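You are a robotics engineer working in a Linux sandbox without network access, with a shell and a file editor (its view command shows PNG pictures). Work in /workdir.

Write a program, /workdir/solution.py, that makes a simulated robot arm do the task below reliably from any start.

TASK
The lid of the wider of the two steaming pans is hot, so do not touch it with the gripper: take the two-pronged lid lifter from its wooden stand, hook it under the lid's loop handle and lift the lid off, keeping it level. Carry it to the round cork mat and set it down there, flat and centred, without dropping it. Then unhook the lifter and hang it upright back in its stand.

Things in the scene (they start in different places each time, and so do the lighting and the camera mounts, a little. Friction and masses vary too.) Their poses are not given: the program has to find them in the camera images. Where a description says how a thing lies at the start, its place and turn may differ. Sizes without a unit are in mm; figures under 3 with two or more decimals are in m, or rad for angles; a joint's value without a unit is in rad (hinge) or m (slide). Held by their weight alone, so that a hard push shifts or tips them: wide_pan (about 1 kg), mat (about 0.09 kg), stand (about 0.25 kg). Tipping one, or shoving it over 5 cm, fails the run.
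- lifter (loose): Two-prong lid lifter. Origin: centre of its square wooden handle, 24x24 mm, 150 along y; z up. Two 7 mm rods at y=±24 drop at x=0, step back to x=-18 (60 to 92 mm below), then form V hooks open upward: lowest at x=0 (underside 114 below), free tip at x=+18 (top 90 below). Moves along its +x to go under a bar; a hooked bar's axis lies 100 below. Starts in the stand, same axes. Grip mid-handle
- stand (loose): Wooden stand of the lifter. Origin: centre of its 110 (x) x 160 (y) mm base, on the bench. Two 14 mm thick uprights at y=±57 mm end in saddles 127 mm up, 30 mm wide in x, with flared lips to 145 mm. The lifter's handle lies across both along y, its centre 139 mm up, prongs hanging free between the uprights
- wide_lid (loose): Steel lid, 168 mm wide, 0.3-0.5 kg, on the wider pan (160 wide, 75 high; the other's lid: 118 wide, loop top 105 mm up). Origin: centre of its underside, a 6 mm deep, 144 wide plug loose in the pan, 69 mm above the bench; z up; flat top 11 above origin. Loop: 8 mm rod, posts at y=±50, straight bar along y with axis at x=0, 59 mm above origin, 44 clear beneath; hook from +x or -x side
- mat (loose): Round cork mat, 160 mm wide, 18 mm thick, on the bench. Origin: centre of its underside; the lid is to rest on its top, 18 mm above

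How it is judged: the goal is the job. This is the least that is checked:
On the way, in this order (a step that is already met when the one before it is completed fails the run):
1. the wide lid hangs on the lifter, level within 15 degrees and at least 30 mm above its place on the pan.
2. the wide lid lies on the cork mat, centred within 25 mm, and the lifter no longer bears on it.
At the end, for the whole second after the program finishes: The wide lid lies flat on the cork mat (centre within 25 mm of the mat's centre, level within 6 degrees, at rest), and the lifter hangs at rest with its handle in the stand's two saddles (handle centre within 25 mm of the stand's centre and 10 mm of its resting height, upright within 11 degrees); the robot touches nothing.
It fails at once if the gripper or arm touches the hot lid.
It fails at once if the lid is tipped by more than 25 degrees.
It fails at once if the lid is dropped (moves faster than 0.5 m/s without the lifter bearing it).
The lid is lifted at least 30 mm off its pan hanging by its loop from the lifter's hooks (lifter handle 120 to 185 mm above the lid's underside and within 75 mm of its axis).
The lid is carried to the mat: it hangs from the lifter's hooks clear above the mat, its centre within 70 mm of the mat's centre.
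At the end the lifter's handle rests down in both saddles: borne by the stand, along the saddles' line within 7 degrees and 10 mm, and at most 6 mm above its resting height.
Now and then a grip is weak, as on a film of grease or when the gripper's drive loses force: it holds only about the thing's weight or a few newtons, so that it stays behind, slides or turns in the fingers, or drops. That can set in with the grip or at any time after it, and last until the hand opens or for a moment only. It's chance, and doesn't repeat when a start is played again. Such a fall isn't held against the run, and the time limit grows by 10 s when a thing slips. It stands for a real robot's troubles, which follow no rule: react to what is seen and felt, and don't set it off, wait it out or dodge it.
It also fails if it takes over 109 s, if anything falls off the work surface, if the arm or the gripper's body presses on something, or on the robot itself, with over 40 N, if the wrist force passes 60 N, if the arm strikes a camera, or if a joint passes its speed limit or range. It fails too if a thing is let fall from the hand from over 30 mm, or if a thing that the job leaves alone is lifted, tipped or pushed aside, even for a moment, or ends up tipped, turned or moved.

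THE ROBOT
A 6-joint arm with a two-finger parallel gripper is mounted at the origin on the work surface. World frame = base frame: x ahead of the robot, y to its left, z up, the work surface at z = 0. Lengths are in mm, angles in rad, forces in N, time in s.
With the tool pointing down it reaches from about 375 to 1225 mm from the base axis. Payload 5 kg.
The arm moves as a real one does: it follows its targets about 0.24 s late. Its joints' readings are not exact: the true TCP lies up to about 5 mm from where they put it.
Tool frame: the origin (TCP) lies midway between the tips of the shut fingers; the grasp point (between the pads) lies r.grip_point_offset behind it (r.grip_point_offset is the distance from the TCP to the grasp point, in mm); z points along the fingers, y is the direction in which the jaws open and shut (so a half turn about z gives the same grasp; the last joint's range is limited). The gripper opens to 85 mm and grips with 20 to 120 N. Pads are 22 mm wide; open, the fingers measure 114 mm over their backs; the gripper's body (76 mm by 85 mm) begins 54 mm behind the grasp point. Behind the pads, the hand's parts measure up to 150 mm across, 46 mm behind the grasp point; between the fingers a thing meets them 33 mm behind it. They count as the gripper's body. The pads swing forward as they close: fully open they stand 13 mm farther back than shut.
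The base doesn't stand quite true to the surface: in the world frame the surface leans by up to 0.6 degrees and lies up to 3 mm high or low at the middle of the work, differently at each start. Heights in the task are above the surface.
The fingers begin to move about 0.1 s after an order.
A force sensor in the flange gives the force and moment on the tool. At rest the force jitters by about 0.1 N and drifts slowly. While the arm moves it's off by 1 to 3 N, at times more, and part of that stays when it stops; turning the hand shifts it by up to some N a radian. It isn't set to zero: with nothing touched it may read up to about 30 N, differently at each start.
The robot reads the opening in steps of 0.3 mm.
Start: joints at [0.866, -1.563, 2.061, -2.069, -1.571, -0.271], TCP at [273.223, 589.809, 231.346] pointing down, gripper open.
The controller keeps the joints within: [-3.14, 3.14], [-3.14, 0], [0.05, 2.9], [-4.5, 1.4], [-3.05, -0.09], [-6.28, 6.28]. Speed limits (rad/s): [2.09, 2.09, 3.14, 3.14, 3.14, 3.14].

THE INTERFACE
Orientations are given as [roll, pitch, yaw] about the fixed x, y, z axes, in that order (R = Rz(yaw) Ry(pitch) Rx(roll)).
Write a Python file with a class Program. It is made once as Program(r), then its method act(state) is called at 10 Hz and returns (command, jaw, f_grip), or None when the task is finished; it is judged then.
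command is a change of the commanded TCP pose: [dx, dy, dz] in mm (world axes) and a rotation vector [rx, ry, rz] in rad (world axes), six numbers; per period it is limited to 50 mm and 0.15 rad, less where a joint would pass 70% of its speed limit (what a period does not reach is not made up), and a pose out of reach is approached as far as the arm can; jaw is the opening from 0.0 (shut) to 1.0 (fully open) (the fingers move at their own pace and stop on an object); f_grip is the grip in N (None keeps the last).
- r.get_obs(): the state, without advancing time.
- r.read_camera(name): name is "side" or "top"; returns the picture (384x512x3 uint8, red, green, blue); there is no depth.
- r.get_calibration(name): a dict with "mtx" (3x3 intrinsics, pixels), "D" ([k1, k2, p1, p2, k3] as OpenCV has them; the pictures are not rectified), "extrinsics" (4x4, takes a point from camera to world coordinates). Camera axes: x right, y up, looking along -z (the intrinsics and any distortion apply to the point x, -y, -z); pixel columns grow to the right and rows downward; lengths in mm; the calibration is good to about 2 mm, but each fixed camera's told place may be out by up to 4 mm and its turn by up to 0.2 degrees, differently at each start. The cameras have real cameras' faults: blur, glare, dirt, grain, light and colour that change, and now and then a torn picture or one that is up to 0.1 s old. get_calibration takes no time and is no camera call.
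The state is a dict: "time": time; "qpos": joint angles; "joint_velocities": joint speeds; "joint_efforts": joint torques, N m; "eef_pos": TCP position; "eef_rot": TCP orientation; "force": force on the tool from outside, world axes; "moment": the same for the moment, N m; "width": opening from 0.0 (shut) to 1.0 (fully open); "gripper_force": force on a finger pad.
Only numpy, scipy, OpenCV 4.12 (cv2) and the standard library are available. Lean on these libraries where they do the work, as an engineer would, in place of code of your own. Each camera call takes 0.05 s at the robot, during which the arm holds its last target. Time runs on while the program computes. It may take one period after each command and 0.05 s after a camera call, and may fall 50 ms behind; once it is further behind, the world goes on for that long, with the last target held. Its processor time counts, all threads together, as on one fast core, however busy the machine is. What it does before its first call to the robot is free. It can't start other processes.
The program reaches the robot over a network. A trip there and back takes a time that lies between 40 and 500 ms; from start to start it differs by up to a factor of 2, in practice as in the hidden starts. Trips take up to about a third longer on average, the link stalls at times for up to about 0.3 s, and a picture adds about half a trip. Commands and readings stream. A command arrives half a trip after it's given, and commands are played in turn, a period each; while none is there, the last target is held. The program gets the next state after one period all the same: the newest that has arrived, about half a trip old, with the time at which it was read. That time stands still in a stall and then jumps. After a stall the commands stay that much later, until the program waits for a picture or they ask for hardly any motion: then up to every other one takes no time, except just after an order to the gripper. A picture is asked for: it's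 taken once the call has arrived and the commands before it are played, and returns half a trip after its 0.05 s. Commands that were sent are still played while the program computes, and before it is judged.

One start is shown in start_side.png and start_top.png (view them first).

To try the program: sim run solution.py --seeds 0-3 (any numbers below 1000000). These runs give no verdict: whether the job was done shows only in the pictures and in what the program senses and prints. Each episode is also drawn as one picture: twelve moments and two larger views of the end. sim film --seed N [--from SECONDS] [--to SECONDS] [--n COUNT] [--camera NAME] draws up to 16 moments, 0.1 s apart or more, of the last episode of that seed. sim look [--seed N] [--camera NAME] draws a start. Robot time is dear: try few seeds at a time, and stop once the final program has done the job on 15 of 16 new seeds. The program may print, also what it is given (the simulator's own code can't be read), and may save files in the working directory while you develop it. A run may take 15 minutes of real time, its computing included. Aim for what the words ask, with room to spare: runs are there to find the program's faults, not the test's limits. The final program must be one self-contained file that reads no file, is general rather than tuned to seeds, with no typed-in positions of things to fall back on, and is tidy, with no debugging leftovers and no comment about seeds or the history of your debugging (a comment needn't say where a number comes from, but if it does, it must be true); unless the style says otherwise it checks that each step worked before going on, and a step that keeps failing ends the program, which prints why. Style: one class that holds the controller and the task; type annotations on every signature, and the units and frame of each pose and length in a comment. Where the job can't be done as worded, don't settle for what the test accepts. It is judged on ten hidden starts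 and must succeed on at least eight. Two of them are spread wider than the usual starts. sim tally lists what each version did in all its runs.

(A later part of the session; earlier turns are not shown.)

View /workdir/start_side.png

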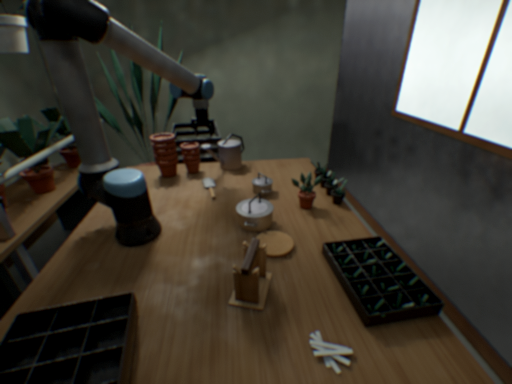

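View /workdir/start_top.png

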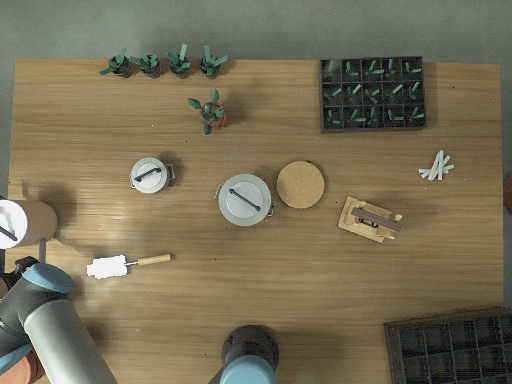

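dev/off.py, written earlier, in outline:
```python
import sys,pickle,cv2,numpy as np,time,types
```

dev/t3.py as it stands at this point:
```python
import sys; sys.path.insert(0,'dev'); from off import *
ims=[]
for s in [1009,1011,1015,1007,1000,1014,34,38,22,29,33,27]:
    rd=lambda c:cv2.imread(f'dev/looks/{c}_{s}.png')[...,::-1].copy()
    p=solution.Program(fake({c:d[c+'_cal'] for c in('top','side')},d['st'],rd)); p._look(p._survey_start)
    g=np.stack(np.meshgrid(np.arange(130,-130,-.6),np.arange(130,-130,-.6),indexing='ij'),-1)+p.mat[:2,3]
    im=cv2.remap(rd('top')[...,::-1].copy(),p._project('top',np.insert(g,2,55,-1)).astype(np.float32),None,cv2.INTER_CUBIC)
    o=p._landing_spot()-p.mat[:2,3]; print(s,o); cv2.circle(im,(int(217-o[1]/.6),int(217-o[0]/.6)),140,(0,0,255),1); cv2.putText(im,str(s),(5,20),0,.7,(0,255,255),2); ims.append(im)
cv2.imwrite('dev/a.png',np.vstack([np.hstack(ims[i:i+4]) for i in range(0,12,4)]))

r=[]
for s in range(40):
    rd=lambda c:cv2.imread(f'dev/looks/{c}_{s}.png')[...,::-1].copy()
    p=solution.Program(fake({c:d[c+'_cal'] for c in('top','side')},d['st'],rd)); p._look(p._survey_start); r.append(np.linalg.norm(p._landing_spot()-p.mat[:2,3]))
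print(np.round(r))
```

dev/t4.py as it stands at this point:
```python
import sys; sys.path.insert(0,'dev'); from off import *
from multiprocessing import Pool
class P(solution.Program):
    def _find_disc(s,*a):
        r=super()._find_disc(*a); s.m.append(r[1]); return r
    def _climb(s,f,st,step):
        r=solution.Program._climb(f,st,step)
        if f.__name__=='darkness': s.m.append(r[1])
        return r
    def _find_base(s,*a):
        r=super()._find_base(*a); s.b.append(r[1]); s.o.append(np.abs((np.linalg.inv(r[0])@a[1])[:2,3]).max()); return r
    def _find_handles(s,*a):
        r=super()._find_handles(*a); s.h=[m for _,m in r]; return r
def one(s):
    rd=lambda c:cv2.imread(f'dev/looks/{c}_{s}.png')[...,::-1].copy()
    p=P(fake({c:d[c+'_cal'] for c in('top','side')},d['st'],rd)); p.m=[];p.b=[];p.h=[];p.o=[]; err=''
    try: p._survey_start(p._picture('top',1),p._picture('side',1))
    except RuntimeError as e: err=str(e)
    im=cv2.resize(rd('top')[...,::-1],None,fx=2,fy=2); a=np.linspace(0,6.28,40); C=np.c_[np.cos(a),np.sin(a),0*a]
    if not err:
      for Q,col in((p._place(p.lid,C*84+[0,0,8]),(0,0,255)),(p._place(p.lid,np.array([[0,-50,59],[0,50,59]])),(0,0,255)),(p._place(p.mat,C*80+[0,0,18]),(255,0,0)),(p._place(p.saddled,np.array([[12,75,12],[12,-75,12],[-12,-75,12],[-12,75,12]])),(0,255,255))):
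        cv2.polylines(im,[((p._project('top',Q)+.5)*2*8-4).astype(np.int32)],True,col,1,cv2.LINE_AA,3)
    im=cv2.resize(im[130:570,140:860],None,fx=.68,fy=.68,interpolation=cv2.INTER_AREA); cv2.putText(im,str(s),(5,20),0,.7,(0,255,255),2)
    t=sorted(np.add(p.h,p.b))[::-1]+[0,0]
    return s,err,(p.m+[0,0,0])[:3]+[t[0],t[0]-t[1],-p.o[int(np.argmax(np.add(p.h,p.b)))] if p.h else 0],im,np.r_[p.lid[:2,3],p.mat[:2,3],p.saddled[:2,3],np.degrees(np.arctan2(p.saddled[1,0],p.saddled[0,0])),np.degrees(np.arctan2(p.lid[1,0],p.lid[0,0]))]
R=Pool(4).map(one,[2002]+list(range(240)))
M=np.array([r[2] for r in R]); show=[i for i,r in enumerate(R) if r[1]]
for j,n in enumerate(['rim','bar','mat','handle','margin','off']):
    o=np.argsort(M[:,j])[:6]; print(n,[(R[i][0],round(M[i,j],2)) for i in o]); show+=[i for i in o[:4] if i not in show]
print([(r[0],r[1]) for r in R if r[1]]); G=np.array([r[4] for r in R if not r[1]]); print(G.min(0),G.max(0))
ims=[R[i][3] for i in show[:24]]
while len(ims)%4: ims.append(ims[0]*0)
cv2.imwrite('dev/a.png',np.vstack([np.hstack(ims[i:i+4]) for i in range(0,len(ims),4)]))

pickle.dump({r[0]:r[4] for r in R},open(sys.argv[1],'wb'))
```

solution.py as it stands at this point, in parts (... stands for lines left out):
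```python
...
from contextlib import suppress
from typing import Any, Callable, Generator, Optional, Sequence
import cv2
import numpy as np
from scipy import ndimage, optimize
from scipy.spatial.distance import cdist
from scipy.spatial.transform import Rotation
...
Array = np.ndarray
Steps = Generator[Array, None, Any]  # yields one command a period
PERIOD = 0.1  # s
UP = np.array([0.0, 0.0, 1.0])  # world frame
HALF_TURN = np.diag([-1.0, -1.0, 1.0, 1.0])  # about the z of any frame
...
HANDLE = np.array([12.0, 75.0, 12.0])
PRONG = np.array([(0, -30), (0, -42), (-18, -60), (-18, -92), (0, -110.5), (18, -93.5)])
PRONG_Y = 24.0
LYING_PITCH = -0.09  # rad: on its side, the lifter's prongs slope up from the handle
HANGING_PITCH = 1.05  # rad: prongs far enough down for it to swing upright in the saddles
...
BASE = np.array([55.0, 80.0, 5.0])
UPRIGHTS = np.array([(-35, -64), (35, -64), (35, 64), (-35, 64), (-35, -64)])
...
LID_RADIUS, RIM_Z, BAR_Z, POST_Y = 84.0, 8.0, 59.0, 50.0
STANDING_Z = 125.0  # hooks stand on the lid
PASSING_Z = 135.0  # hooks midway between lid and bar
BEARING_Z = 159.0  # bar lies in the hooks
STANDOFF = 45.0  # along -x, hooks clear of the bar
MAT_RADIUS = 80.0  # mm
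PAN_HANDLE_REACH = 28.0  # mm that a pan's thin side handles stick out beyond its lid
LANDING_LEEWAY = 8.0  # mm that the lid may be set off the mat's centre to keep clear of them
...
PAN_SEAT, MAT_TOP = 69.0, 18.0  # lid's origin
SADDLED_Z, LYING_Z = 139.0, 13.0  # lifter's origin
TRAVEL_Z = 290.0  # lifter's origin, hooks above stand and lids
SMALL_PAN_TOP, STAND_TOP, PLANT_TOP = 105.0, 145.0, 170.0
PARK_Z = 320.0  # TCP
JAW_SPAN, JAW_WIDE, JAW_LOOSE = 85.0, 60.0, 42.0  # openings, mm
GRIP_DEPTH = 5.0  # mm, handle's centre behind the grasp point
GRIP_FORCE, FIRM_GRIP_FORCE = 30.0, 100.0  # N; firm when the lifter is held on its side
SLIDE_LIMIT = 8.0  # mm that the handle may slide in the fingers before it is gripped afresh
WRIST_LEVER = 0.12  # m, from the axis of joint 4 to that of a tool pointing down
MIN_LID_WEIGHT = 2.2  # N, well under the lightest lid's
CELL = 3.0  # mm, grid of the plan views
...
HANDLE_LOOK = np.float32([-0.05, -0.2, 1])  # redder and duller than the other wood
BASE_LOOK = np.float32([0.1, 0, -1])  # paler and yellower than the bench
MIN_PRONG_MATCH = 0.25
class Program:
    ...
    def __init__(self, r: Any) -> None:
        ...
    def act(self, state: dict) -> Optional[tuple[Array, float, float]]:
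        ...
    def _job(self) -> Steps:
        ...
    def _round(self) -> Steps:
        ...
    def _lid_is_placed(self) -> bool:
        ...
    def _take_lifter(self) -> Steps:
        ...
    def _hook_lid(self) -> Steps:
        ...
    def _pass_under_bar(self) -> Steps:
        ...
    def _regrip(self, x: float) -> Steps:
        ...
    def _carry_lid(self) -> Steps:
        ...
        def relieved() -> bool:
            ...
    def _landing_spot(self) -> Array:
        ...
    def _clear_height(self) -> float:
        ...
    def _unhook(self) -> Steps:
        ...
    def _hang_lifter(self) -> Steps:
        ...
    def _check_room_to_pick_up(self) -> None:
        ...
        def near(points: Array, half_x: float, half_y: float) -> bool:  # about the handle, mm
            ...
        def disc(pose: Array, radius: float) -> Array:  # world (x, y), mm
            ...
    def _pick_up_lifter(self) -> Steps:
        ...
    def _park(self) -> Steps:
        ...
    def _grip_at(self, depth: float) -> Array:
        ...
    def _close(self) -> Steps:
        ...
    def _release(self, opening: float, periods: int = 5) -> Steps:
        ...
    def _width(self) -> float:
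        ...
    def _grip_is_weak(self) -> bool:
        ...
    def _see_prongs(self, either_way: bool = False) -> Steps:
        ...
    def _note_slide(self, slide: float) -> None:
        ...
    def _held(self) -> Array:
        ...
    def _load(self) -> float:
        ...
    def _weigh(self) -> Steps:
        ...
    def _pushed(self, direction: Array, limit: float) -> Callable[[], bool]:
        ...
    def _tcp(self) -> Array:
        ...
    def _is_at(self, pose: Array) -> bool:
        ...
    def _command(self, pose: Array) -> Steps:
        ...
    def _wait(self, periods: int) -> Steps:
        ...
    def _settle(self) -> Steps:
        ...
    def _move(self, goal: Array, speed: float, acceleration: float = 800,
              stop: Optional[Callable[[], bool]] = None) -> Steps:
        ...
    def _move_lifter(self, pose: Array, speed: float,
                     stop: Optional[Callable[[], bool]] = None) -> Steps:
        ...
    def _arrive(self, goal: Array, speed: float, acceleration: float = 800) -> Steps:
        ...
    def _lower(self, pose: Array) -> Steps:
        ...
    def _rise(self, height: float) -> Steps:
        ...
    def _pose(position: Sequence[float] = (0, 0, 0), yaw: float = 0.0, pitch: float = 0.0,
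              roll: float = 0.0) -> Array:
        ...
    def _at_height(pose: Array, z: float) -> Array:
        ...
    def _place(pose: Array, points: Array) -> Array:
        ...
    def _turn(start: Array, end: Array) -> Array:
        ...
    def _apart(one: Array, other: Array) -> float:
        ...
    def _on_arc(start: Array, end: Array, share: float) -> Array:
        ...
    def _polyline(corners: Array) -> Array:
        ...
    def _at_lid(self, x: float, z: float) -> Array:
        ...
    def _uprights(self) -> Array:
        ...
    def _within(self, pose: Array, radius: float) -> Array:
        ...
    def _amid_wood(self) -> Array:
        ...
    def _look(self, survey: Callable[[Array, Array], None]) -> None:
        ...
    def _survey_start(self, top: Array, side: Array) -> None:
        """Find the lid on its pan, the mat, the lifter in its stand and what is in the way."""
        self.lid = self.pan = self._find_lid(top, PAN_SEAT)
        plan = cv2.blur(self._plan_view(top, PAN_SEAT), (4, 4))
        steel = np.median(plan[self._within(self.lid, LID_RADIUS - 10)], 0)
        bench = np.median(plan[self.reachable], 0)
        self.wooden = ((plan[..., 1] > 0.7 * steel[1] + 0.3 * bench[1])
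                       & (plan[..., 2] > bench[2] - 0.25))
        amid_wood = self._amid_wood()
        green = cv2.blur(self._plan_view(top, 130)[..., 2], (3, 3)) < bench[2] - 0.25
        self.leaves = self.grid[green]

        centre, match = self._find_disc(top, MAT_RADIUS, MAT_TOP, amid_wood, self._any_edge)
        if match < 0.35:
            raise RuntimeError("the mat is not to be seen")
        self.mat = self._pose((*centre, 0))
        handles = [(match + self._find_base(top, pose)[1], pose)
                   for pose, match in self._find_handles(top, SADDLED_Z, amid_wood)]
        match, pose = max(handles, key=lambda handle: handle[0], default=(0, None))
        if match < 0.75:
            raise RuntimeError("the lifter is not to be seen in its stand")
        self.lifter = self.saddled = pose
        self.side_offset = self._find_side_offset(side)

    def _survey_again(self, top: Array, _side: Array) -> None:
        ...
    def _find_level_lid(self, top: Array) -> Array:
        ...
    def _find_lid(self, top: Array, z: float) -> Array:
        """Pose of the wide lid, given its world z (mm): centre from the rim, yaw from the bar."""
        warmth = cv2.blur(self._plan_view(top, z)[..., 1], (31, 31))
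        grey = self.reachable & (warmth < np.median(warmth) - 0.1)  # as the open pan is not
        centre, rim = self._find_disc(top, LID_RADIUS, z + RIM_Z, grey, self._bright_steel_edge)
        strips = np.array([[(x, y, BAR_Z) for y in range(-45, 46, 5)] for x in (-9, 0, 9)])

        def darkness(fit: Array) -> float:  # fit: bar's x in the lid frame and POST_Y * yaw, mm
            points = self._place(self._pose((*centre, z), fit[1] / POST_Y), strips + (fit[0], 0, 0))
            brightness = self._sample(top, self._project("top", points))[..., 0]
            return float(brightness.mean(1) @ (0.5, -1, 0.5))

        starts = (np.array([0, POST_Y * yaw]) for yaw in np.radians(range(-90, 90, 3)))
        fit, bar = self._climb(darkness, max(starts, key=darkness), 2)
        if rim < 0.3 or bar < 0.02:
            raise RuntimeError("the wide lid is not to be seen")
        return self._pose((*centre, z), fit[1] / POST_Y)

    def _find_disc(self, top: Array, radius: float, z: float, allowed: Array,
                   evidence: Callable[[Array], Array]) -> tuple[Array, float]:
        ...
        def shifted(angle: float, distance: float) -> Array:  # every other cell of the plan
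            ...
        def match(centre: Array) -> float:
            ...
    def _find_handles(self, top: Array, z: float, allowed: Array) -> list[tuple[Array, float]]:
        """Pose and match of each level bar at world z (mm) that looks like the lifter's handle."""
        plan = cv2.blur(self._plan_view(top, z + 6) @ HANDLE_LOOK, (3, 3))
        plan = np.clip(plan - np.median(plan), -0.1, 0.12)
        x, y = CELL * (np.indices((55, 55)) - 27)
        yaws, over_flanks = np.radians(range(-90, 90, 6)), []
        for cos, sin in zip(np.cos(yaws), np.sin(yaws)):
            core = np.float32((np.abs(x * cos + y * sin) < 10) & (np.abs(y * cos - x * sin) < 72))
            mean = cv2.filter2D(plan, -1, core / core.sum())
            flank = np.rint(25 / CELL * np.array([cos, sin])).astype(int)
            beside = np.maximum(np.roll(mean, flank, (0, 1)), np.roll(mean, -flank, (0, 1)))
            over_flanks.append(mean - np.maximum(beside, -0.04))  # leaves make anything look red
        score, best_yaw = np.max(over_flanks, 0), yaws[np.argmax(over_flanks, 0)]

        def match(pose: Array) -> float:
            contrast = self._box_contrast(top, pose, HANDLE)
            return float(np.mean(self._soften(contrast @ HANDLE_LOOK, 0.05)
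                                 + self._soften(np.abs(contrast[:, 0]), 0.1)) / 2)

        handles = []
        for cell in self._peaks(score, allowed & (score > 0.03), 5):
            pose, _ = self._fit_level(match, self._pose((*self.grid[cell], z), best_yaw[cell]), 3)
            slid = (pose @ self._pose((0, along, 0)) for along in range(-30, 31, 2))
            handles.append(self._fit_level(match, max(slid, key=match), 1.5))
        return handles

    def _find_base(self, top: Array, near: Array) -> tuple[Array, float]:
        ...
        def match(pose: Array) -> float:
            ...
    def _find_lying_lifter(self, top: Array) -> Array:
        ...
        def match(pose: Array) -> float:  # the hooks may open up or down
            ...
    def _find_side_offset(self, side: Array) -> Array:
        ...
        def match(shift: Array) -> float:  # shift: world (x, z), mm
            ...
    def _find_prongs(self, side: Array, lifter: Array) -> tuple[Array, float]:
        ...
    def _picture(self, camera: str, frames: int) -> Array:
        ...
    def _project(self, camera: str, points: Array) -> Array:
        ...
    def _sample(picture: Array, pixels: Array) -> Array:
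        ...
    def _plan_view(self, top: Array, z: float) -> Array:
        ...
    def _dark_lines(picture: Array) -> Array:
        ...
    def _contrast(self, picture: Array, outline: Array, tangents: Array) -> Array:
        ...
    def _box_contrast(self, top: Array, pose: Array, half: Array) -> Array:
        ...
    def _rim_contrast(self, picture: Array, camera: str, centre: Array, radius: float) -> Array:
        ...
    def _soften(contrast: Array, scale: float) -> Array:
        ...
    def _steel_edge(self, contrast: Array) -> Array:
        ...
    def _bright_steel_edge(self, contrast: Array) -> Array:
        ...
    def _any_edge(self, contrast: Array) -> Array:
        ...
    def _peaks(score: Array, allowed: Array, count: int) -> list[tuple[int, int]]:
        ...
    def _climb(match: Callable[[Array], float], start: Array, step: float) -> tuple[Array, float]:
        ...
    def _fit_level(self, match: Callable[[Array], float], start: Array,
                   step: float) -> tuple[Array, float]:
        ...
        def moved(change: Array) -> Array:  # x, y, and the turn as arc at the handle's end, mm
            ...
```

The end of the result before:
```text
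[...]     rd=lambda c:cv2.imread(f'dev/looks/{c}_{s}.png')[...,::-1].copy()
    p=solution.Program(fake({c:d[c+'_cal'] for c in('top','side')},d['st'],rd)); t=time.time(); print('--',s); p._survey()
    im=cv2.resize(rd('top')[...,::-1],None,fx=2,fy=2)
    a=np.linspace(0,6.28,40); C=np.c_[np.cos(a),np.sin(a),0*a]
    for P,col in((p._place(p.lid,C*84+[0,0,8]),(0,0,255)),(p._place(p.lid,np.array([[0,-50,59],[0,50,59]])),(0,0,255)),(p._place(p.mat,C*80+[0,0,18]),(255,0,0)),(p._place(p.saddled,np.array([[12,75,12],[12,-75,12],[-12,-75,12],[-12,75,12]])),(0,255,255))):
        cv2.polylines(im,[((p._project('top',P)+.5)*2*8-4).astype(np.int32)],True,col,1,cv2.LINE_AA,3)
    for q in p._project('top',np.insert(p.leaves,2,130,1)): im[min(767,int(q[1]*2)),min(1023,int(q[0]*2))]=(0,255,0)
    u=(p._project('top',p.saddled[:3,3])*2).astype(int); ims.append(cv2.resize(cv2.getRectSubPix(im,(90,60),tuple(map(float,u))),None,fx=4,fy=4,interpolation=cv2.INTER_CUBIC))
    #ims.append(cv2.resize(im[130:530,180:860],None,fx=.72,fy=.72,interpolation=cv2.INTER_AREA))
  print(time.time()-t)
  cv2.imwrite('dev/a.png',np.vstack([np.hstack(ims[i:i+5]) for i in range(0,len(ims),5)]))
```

```bash
cd /workdir && python3 - <<'E'
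import re
s=open('solution.py').read()
s=s.replace("""            beside = np.maximum(np.roll(mean, flank, (0, 1)), np.roll(mean, -flank, (0, 1)))
            over_flanks.append(mean - np.maximum(beside, -0.04))  # leaves make anything look red
""","""            over_flanks.append(mean - np.maximum(np.roll(mean, flank, (0, 1)),
                                                 np.roll(mean, -flank, (0, 1))))
""")
s=s.replace("if rim < 0.3 or bar < 0.02:","if rim < 0.4 or bar < 0.08:")
open('solution.py','w').write(s)
E
cat > dev/t5.py <<'E'
import sys; sys.path.insert(0,'dev'); from off import *
ims=[]
for s in map(int,sys.argv[1:]):
    rd=lambda c:cv2.imread(f'dev/looks/{c}_{s}.png')[...,::-1].copy()
    p=solution.Program(fake({c:d[c+'_cal'] for c in('top','side')},d['st'],rd))
    top=p._picture('top',1)
    try: p._survey_start(top,p._picture('side',1))
    except RuntimeError as e: print(s,e)
    im=cv2.resize(rd('top')[...,::-1],None,fx=1.5,fy=1.5)
    for q in p._project('top',np.insert(p.leaves,2,130,1)) if len(p.leaves) else []: im[min(575,int(q[1]*1.5)),min(767,int(q[0]*1.5))]=(0,255,0)
    plan=cv2.blur(p._plan_view(top,139),(3,3)); bench=np.median(plan[p.reachable],0); print(s,'bench',bench)
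    for pose,m in p._find_handles(top,139,p._amid_wood()):
        b=p._find_base(top,pose)
        pts=p._place(pose,np.array([[x,y,12] for x in(-5,0,5) for y in range(-65,66,5)]))
        v=p._sample(top,p._project('top',pts[None]))[0]
        print('  ',pose[:2,3],round(m,2),round(b[1],2),(np.linalg.inv(b[0])@pose)[:2,3],v.mean(0)-bench,v.std(0))
        cv2.polylines(im,[(p._project('top',p._place(pose,np.array([[12,75,12],[12,-75,12],[-12,-75,12],[-12,75,12]])))*1.5).astype(np.int32)],True,(0,255,255))
    ims.append(im)
cv2.imwrite('dev/a.png',np.vstack([np.hstack(ims[i:i+2]) for i in range(0,len(ims),2)]))
E
python3 dev/t5.py 178 78 69 84 123 5
```

View /workdir/dev/a.png

```text
178 bench [ 4.68  0.28 -0.01]
   [ 458.33 -307.25] 0.46 0.32 [-0.63  2.1 ] [-0.06 -0.12  0.09] [0.04 0.01 0.01]
   [890.48 219.77] 0.42 0.42 [20.29 18.26] [-0.5  -0.15  0.01] [0.09 0.12 0.05]
   [ 178.17 -609.68] 0.33 0.24 [ 0.83 -8.11] [-0.35 -0.15  0.03] [0.06 0.06 0.01]
   [883.62 217.4 ] 0.38 0.26 [23.15 -3.93] [-0.49 -0.11  0.02] [0.08 0.1  0.01]
   [889.9  318.68] 0.39 0.14 [-0.71  0.11] [-0.53 -0.13  0.02] [0.07 0.11 0.01]
78 the wide lid is not to be seen
78 bench [ 4.99  0.33 -0.04]
   [ 581.92 -413.64] 0.6 0.69 [-4.1   1.42] [-0.25 -0.01  0.1 ] [0.02 0.01 0.01]
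   [ 754.69 -319.33] 0.6 0.23 [-7.35 -0.88] [-0.7  -0.32  0.01] [0.09 0.02 0.04]
   [ 762.4  -470.99] 0.5 0.25 [-6.92 15.99] [-0.77 -0.31  0.02] [0.08 0.02 0.03]
   [ 757.59 -390.1 ] 0.54 0.24 [-11.59   3.05] [-0.72 -0.31  0.01] [0.09 0.03 0.04]
   [887.5  743.14] 0.08 0.09 [ 7.95 -5.19] [-0.06 -0.24  0.03] [0.13 0.09 0.01]
69 bench [ 4.71  0.31 -0.01]
   [ 472.5  -290.06] 0.52 0.44 [-5.2  -3.77] [-0.12 -0.02  0.1 ] [0.12 0.05 0.09]
   [903.75 255.11] 0.45 0.43 [ 0.74 -1.05] [-0.67 -0.24  0.06] [0.13 0.14 0.17]
   [ 153.43 -480.85] 0.35 0.34 [ 2.04 -5.88] [-0.73 -0.25  0.05] [0.18 0.14 0.15]
   [ 120.39 -646.15] 0.53 0.34 [ 2.32 -7.51] [-1.   -0.33  0.05] [0.21 0.12 0.23]
   [876.13 170.74] 0.48 0.29 [-1.77  0.78] [-0.43 -0.08  0.03] [0.3  0.17 0.16]
84 bench [ 4.77  0.35 -0.02]
   [ 549.72 -752.5 ] 0.38 0.38 [-5.97 -7.51] [-0.61  0.08  0.14] [0.05 0.04 0.03]
   [ 438.45 -231.2 ] 0.51 0.35 [-6.77 -0.5 ] [-0.14 -0.07  0.09] [0.03 0.01 0.01]
   [ 173.55 -494.  ] 0.27 0.12 [-0.13 -4.78] [-0.68 -0.3   0.02] [0.22 0.08 0.04]
   [915.92 373.06] 0.41 0.2 [ 1.01 -3.18] [-0.66 -0.14  0.01] [0.13 0.15 0.03]
   [915.23 260.99] 0.39 0.19 [-1.66  2.48] [-0.66 -0.19  0.01] [0.12 0.14 0.03]
123 bench [ 4.67  0.31 -0.07]
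   [ 563.36 -756.3 ] 0.47 0.36 [-8.92  4.15] [-0.62  0.16  0.23] [0.2  0.22 0.13]
   [ 630.11 -758.46] 0.36 0.32 [-6.24  6.07] [-0.3 -0.1  0.1] [0.19 0.24 0.1 ]
   [ 870.07 -754.24] 0.21 0.2 [6.57 3.26] [-0.2  -0.21  0.06] [0.23 0.11 0.08]
   [ 534.09 -385.76] 0.52 0.45 [-2.95  5.87] [-0.17 -0.04  0.08] [0.07 0.03 0.05]
   [862.49 756.65] 0.29 0.31 [ 14.   -17.07] [-0.06 -0.26  0.02] [0.14 0.05 0.03]
5 bench [4.99 0.23 0.04]
   [ 421.6  -324.14] 0.58 0.61 [ 1.52 -2.89] [-0.28 -0.04  0.05] [0.03 0.01 0.01]
   [ 525.52 -752.27] 0.16 0.28 [-17.21  -7.23] [-0.62  0.01  0.08] [0.07 0.1  0.04]
   [899.06 352.87] 0.4 0.19 [-2.2  0.2] [-0.53 -0.2  -0.02] [0.14 0.14 0.03]
   [901.98 264.45] 0.42 0.18 [-0.63 12.82] [-0.52 -0.23 -0.05] [0.12 0.15 0.08]
   [ 737.31 -279.53] 0.52 0.25 [-14.09   7.89] [-0.66 -0.3  -0.04] [0.1  0.03 0.02]
```

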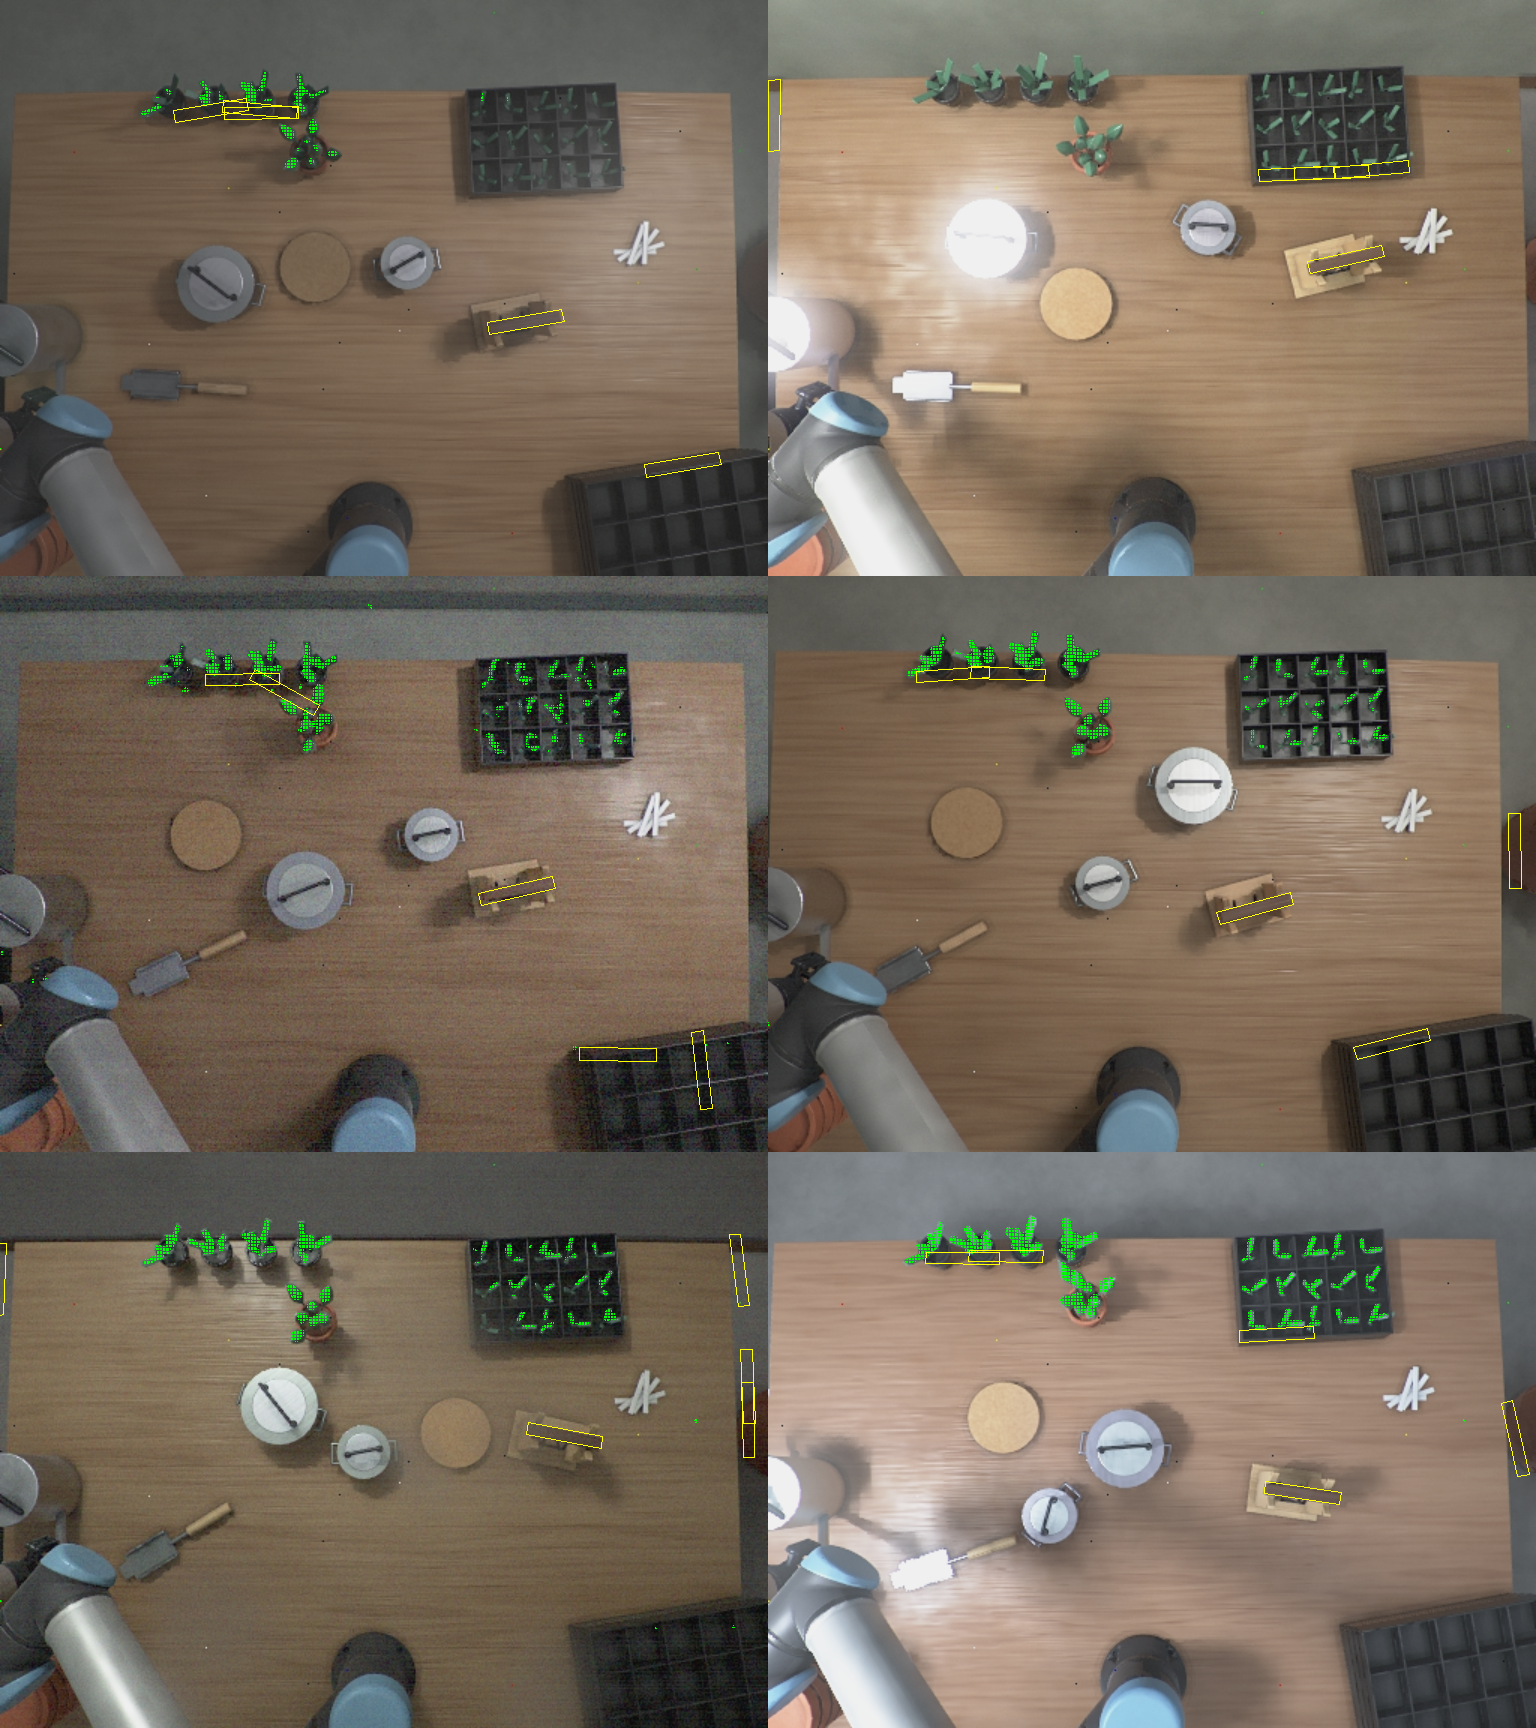

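```bash
cd /workdir && cat > dev/t6.py <<'E'
import sys; sys.path.insert(0,'dev'); from off import *
from multiprocessing import Pool
def one(s):
    rd=lambda c:cv2.imread(f'dev/looks/{c}_{s}.png')[...,::-1].copy()
    p=solution.Program(fake({c:d[c+'_cal'] for c in('top','side')},d['st'],rd))
    top=p._picture('top',1)
    try: p._survey_start(top,p._picture('side',1))
    except RuntimeError as e: return []
    plan=p._plan_view(top,139); bench=np.median(plan[p.reachable],0); out=[]
    for pose,m in p._find_handles(top,139,p._amid_wood()):
        b=p._find_base(top,pose)
        pts=p._place(pose,np.array([[x,y,12] for x in(-5,0,5) for y in range(-65,66,5)]))
        v=p._sample(top,p._project('top',pts[None]))[0]
        x,y=pose[:2,3]
        around=plan[p._within(pose,80)].mean(0)-bench
        out.append([s,300<x<630 and -450<y<-160,m+b[1],*(v.mean(0)-bench),*around])
    lid=np.median(p._plan_view(top,69)[p._within(p.lid,70)],0)-bench
    mat=np.median(p._plan_view(top,69)[p._within(p.mat,70)],0)-bench
    return [o+[lid[0],mat[0]] for o in out]
A=np.array(sum(Pool(4).map(one,[2002]+list(range(240))),[]),float)
T=np.array([max(A[(A[:,0]==s)&(A[:,1]==1)],key=lambda r:r[2]) for s in set(A[:,0])]); F=A[(A[:,1]==0)&(A[:,2]>.65)]
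for n,B in(('true',T),('false',F)): print(n,len(B)); print(np.percentile(B[:,2:],[0,2,10,50,90,98,100],axis=0))
print(F[np.argsort(-F[:,6])[:10]])
E
python3 dev/t6.py
```

```text
true 240
[[ 0.79 -0.41 -0.23  0.02 -0.18 -0.09 -0.05  0.1  -0.06]
 [ 0.89 -0.35 -0.19  0.03 -0.15 -0.07 -0.04  0.17 -0.01]
 [ 1.   -0.3  -0.13  0.05 -0.11 -0.04 -0.02  0.29  0.07]
 [ 1.18 -0.16 -0.08  0.09 -0.02 -0.01 -0.    0.43  0.18]
 [ 1.29  0.01 -0.01  0.12  0.11  0.02  0.02  0.65  0.31]
 [ 1.36  0.1   0.03  0.14  0.15  0.05  0.03  0.72  0.36]
 [ 1.4   0.25  0.11  0.17  0.29  0.09  0.03  0.79  0.42]]
false 236
[[ 0.65 -1.   -0.41 -0.1  -0.71 -0.25 -0.11  0.1  -0.06]
 [ 0.65 -0.77 -0.38 -0.06 -0.54 -0.23 -0.1   0.17 -0.02]
 [ 0.66 -0.7  -0.33 -0.04 -0.37 -0.21 -0.09  0.29  0.05]
 [ 0.71 -0.57 -0.23  0.   -0.25 -0.16 -0.05  0.43  0.17]
 [ 0.79 -0.31 -0.02  0.12 -0.09  0.    0.02  0.68  0.28]
 [ 0.87 -0.    0.11  0.18  0.01  0.02  0.04  0.74  0.33]
 [ 0.95  0.69  0.16  0.23  0.24  0.04  0.05  0.79  0.39]]
[[ 67.     0.     0.66   0.69  -0.39   0.02   0.24  -0.23   0.03   0.46   0.04]
 [176.     0.     0.73  -0.31  -0.16   0.1    0.16  -0.06   0.01   0.31   0.12]
 [ 12.     0.     0.73  -0.62  -0.08   0.1    0.11  -0.1    0.03   0.37   0.11]
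 [181.     0.     0.73  -0.52  -0.07   0.14   0.09  -0.05   0.03   0.3    0.21]
 [236.     0.     0.67  -0.07  -0.17   0.01   0.06  -0.19  -0.05   0.53   0.21]
 [ 52.     0.     0.74  -0.54  -0.03   0.17  -0.02  -0.03   0.03   0.2    0.2 ]
 [184.     0.     0.65   0.07  -0.3    0.04  -0.02  -0.2    0.02   0.38   0.18]
 [  8.     0.     0.65  -0.47   0.04   0.12  -0.02  -0.     0.03   0.59   0.33]
 [120.     0.     0.78  -0.47   0.11   0.14  -0.03   0.04   0.02   0.53   0.27]
 [222.     0.     0.76  -0.11  -0.12   0.01  -0.03  -0.16  -0.05   0.6    0.15]]
```

```bash
cd /workdir && python3 - <<'E'
s=open('solution.py').read()
s=s.replace("""        handles = [(match + self._find_base(top, pose)[1], pose)
                   for pose, match in self._find_handles(top, SADDLED_Z, amid_wood)]
""","""
        def gloom(pose: Array) -> float:  # pots and trays are darker and colder than the stand
            return max((bench - plan[self._within(pose, BASE[1])].mean(0))[:2].sum() - 0.2, 0)

        handles = [(match + self._find_base(top, pose)[1] - gloom(pose), pose)
                   for pose, match in self._find_handles(top, SADDLED_Z, amid_wood)]
""")
s=s.replace("if match < 0.75:","if match < 0.7:")
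s=s.replace("""        warmth = cv2.blur(self._plan_view(top, z)[..., 1], (31, 31))
        grey = self.reachable & (warmth < np.median(warmth) - 0.1)  # as the open pan is not
        centre, rim = self._find_disc(top, LID_RADIUS, z + RIM_Z, grey, self._bright_steel_edge)
""","""        plan = cv2.blur(self._plan_view(top, z), (31, 31))
        brightness, warmth, _ = cv2.split(plan - np.median(plan, (0, 1)))
        steely = self.reachable & (warmth < -0.1) & (brightness > -0.2)  # as the open pan is not
        centre, rim = self._find_disc(top, LID_RADIUS, z + RIM_Z, steely, self._bright_steel_edge)
""")
s=s.replace("""            brightness = self._sample(top, self._project("top", points))[..., 0]
            return float(brightness.mean(1) @ (0.5, -1, 0.5))
""","""            shades = self._sample(top, self._project("top", points))[..., 0]
            return float(shades.mean(1) @ (0.5, -1, 0.5))
""")
s=s.replace("if rim < 0.4 or bar < 0.08:","if rim < 0.35 or bar < 0.02:")
open('solution.py','w').write(s)
t=open('dev/t4.py').read()
t=t.replace("s.h=[m for _,m in r]; return r","pl=cv2.blur(s._plan_view(a[0],69),(4,4)); be=np.median(pl[s.reachable],0); s.h=[m-max((be-pl[s._within(q,80)].mean(0))[:2].sum()-.2,0) for q,m in r]; return r")
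open('dev/t4.py','w').write(t)
E
python3 dev/t4.py dev/new.pkl; awk 'length>100' solution.py
```

View /workdir/dev/a.png

```text
rim [(78, 0.29), (76, 0.5), (2002, 0.5), (116, 0.53), (90, 0.53), (41, 0.55)]
bar [(78, 0.08), (90, 0.24), (45, 0.27), (2002, 0.28), (76, 0.3), (119, 0.31)]
mat [(78, 0.0), (177, 0.44), (156, 0.52), (90, 0.53), (60, 0.54), (158, 0.54)]
handle [(78, 0.0), (178, 0.79), (76, 0.81), (177, 0.83), (228, 0.86), (84, 0.86)]
margin [(78, 0.0), (84, 0.1), (178, 0.13), (123, 0.14), (162, 0.21), (177, 0.22)]
off [(197, -9.14), (11, -9.09), (39, -8.87), (153, -8.85), (129, -8.74), (138, -8.56)]
[(78, 'the wide lid is not to be seen')]
[ 410.68 -241.03  421.59 -219.21  324.83 -432.97  -20.57  -59.92] [ 744.86  429.89  736.98  422.07  611.89 -168.85   21.05   55.42]
```

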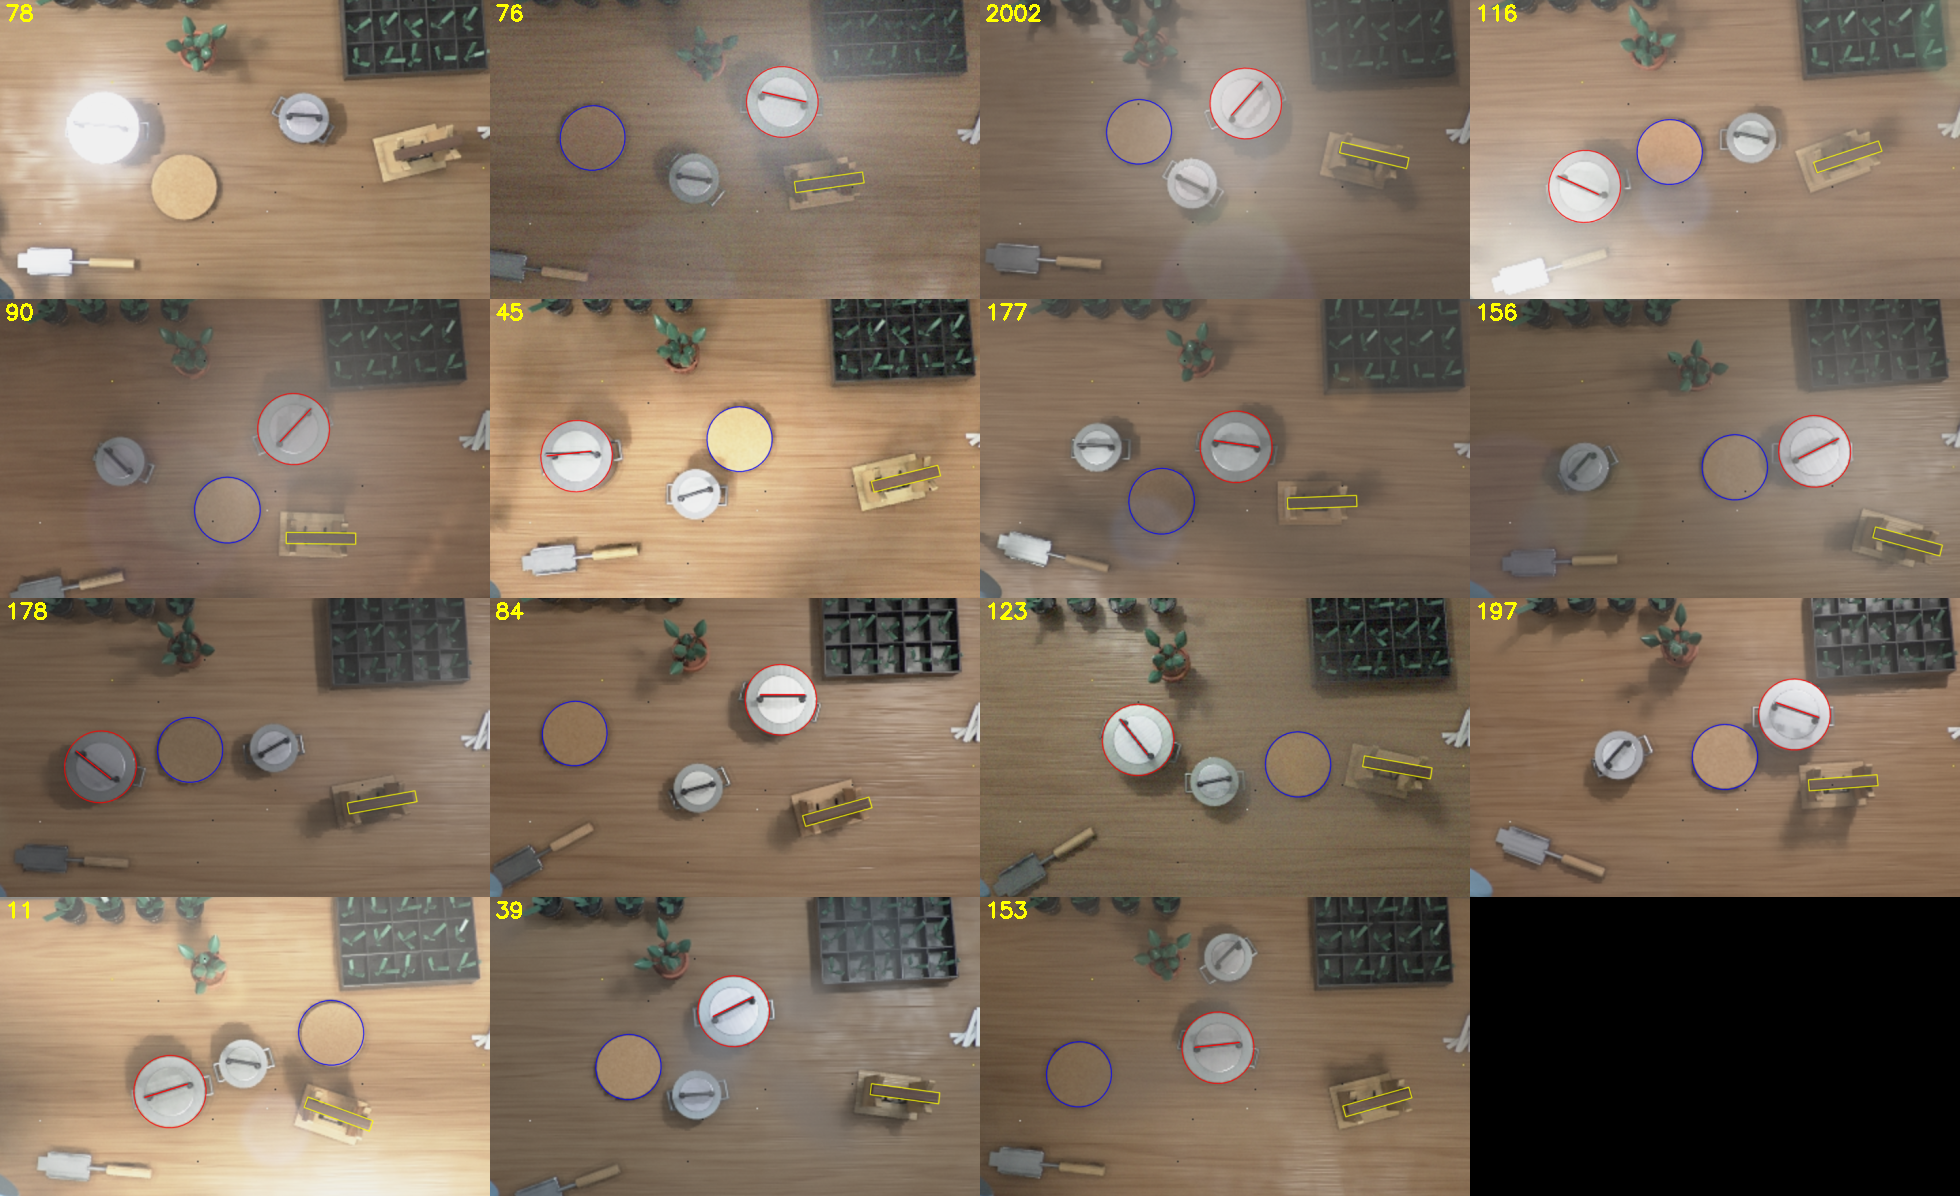

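```bash
cd /workdir && sed -i 's/if rim < 0.35 or bar < 0.02:/if rim < 0.35 or bar < 0.08:/' solution.py && python3 - <<'E'
import sys; sys.path.insert(0,'dev'); from off import *
s=78
rd=lambda c:cv2.imread(f'dev/looks/{c}_{s}.png')[...,::-1].copy()
class P(solution.Program):
    def _find_disc(s,*a):
        r=super()._find_disc(*a); print(r, s._project('top',np.r_[r[0],77])); return r
p=P(fake({c:d[c+'_cal'] for c in('top','side')},d['st'],rd))
try: p._find_lid(p._picture('top',1),69)
except RuntimeError as e: print(e)
E
python3 dev/off2.py 13 17 19 20 21 24 26
```

```text
(array([236.63, 626.23]), 0.2895217835903168) [ 48.41 287.14]
the wide lid is not to be seen
13 [9.92 4.99] [4.95 0.   0.63] 130.0 | lid [-3.74  1.44 18.  ] seated True lying False [ 424.63 -193.88  139.  ] -19.6 [5.36] [0.44] stand [-1.83  0.32] 0.54s
17 [14.22  7.78] [-2.1   0.    7.18] 130.0 | lid [ 2.82  0.01 18.  ] seated True lying False [ 427.69 -233.86  139.  ] -16.9 [14.42] [0.63] stand [2.21 0.  ] 0.54s
   empty stand [0.8 0.3]
   lying cands [(array([ 889., -576.]), 83.8, 0.47), (array([504., -36.]), -22.8, 0.49), (array([ 881., -569.]), -82.3, 0.52), (array([ 788., -560.]), 8.5, 0.45), (array([898., 154.]), 71.7, 0.28)]
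   prongs [ 888.92 -575.75] 0.36
   prongs [ 888.92 -575.75] 0.14
   prongs [503.91 -35.53] 0.66
   prongs [503.91 -35.53] 0.36
   prongs [ 881.29 -569.2 ] 0.14
   prongs [ 881.29 -569.2 ] 0.48
19 [12.43  6.5 ] [-0.34  0.   -3.35] 195.0 | lid [-133.47  220.52   69.  ] seated False lying True [503.91 -35.53  13.  ] -22.8 [6.35 6.26] [0.47 0.49 0.52 0.45 0.28] stand [1.35 2.52] 1.18s
19 the fallen lifter lies too close to something to be picked up [6.35 6.26] [0.47 0.49 0.52 0.45 0.28]
   lying cands [(array([ 553., -205.]), 6.6, 0.56), (array([816.,  97.]), 86.8, 0.38), (array([ 501., -237.]), -76.1, 0.36), (array([855.,  93.]), 80.8, 0.44), (array([ 913., -572.]), 76.7, 0.46)]
   prongs [ 553.28 -204.85] 0.17
   prongs [ 553.28 -204.85] 0.6
   prongs [ 912.71 -572.27] 0.46
   prongs [ 912.71 -572.27] 0.08
20 [14.8   6.78] [-3.51  0.   -2.86] 130.0 | lid [ 13.31 223.26  69.  ] seated False lying True [ 553.28 -204.85   13.  ] -173.4 [6.35 5.73] [0.56 0.38 0.36 0.44 0.46] stand [-0.86 -2.68] 1.15s
20 the fallen lifter lies too close to something to be picked up [6.35 5.73] [0.56 0.38 0.36 0.44 0.46]
   empty stand [0.36 0.29]
   lying cands [(array([ 545., -192.]), 87.8, 0.6), (array([487., 757.]), -4.2, 0.27), (array([830., 165.]), 6.6, 0.35), (array([829.,  93.]), -8.6, 0.35), (array([ 847., -554.]), -21.7, 0.35)]
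   prongs [ 545.43 -191.87] 0.69
   prongs [ 545.43 -191.87] 0.34
21 [14.79  8.8 ] [-6.94  0.   -0.68] 130.0 | lid [-137.57  283.48   69.  ] seated False lying True [ 545.43 -191.87   13.  ] 87.8 [7.79 5.97] [0.6  0.27 0.35 0.35 0.35] stand [3.81 7.02] 1.08s
21 the fallen lifter lies too close to something to be picked up [7.79 5.97] [0.6  0.27 0.35 0.35 0.35]
   empty stand [0.56]
   lying cands [(array([418.,   8.]), -60.8, 0.58), (array([ 778., -534.]), 5.8, 0.45), (array([810.,  90.]), -21.3, 0.27), (array([816., 150.]), 19.3, 0.28), (array([355., 776.]), 9.2, 0.33)]
   prongs [417.82   8.36] 0.67
   prongs [417.82   8.36] 0.13
24 [14.02  6.86] [-0.24  0.    2.72] 130.0 | lid [ -77.99 -296.5    69.  ] seated False lying True [417.82   8.36  13.  ] -60.8 [9.07 5.79] [0.58 0.45 0.27 0.28 0.33] stand [0.47 2.72] 1.10s
24 the fallen lifter lies too close to something to be picked up [9.07 5.79] [0.58 0.45 0.27 0.28 0.33]
26 [14.02  6.86] [-0.24  0.    2.72] 130.0 | lid [-2.11  0.01 18.  ] seated True lying False [ 466.53 -328.    139.  ] -17.0 [14.89] [0.63] stand [2.5  0.93] 0.52s
```

```bash
cd /workdir && sed -i 's/if rim < 0.35 or bar < 0.08:/if rim < 0.4 or bar < 0.08:/' solution.py && cp solution.py dev/v17.py && sim run solution.py --seeds 3000-3007 2>&1 | tail -60
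```

```text
seed 3000: ran (47.12 s, 1.31 s of it while the program computed)
  peaks (forces smoothed over 0.04 s; joint_speed as a share of its limit): {'wrist_N': 6.96, 'joint_speed': 0.32}
  printed:
    Done: the lid lies on the mat and the lifter hangs in its stand.
seed 3001: ran (43.89 s, 1.48 s of it while the program computed)
  peaks (forces smoothed over 0.04 s; joint_speed as a share of its limit): {'wrist_N': 7.29, 'joint_speed': 0.36}
  printed:
    Done: the lid lies on the mat and the lifter hangs in its stand.
seed 3002: ran (49.45 s, 1.4 s of it while the program computed)
  peaks (forces smoothed over 0.04 s; joint_speed as a share of its limit): {'wrist_N': 6.47, 'joint_speed': 0.32}
  printed:
    Done: the lid lies on the mat and the lifter hangs in its stand.
seed 3003: ran (47.87 s, 1.38 s of it while the program computed)
  peaks (forces smoothed over 0.04 s; joint_speed as a share of its limit): {'wrist_N': 6.43, 'joint_speed': 0.34}
  printed:
    Done: the lid lies on the mat and the lifter hangs in its stand.
seed 3004: ran (49.86 s, 1.4 s of it while the program computed)
  peaks (forces smoothed over 0.04 s; joint_speed as a share of its limit): {'wrist_N': 6.31, 'joint_speed': 0.33}
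  printed:
    Done: the lid lies on the mat and the lifter hangs in its stand.
seed 3005: ran (52.38 s, 1.3 s of it while the program computed)
  peaks (forces smoothed over 0.04 s; joint_speed as a share of its limit): {'wrist_N': 7.76, 'joint_speed': 0.34}
  printed:
    Done: the lid lies on the mat and the lifter hangs in its stand.
seed 3006: ran (50.37 s, 1.34 s of it while the program computed)
  peaks (forces smoothed over 0.04 s; joint_speed as a share of its limit): {'wrist_N': 6.81, 'joint_speed': 0.33}
  printed:
    Done: the lid lies on the mat and the lifter hangs in its stand.
seed 3007: ran (9.57 s, 2.49 s of it while the program computed)
  peaks (forces smoothed over 0.04 s; joint_speed as a share of its limit): {'wrist_N': 0.03, 'joint_speed': 0.0}
  printed:
    Giving up: the lifter is not to be seen in its stand.
seed 3000 drawn, picture: /workdir/pics/film_71_3000.png
seed 3001 drawn, picture: /workdir/pics/film_71_3001.png
seed 3002 drawn, picture: /workdir/pics/film_71_3002.png
seed 3003 drawn, picture: /workdir/pics/film_71_3003.png
seed 3004 drawn, picture: /workdir/pics/film_71_3004.png
seed 3005 drawn, picture: /workdir/pics/film_71_3005.png
seed 3006 drawn, picture: /workdir/pics/film_71_3006.png
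8 run
```

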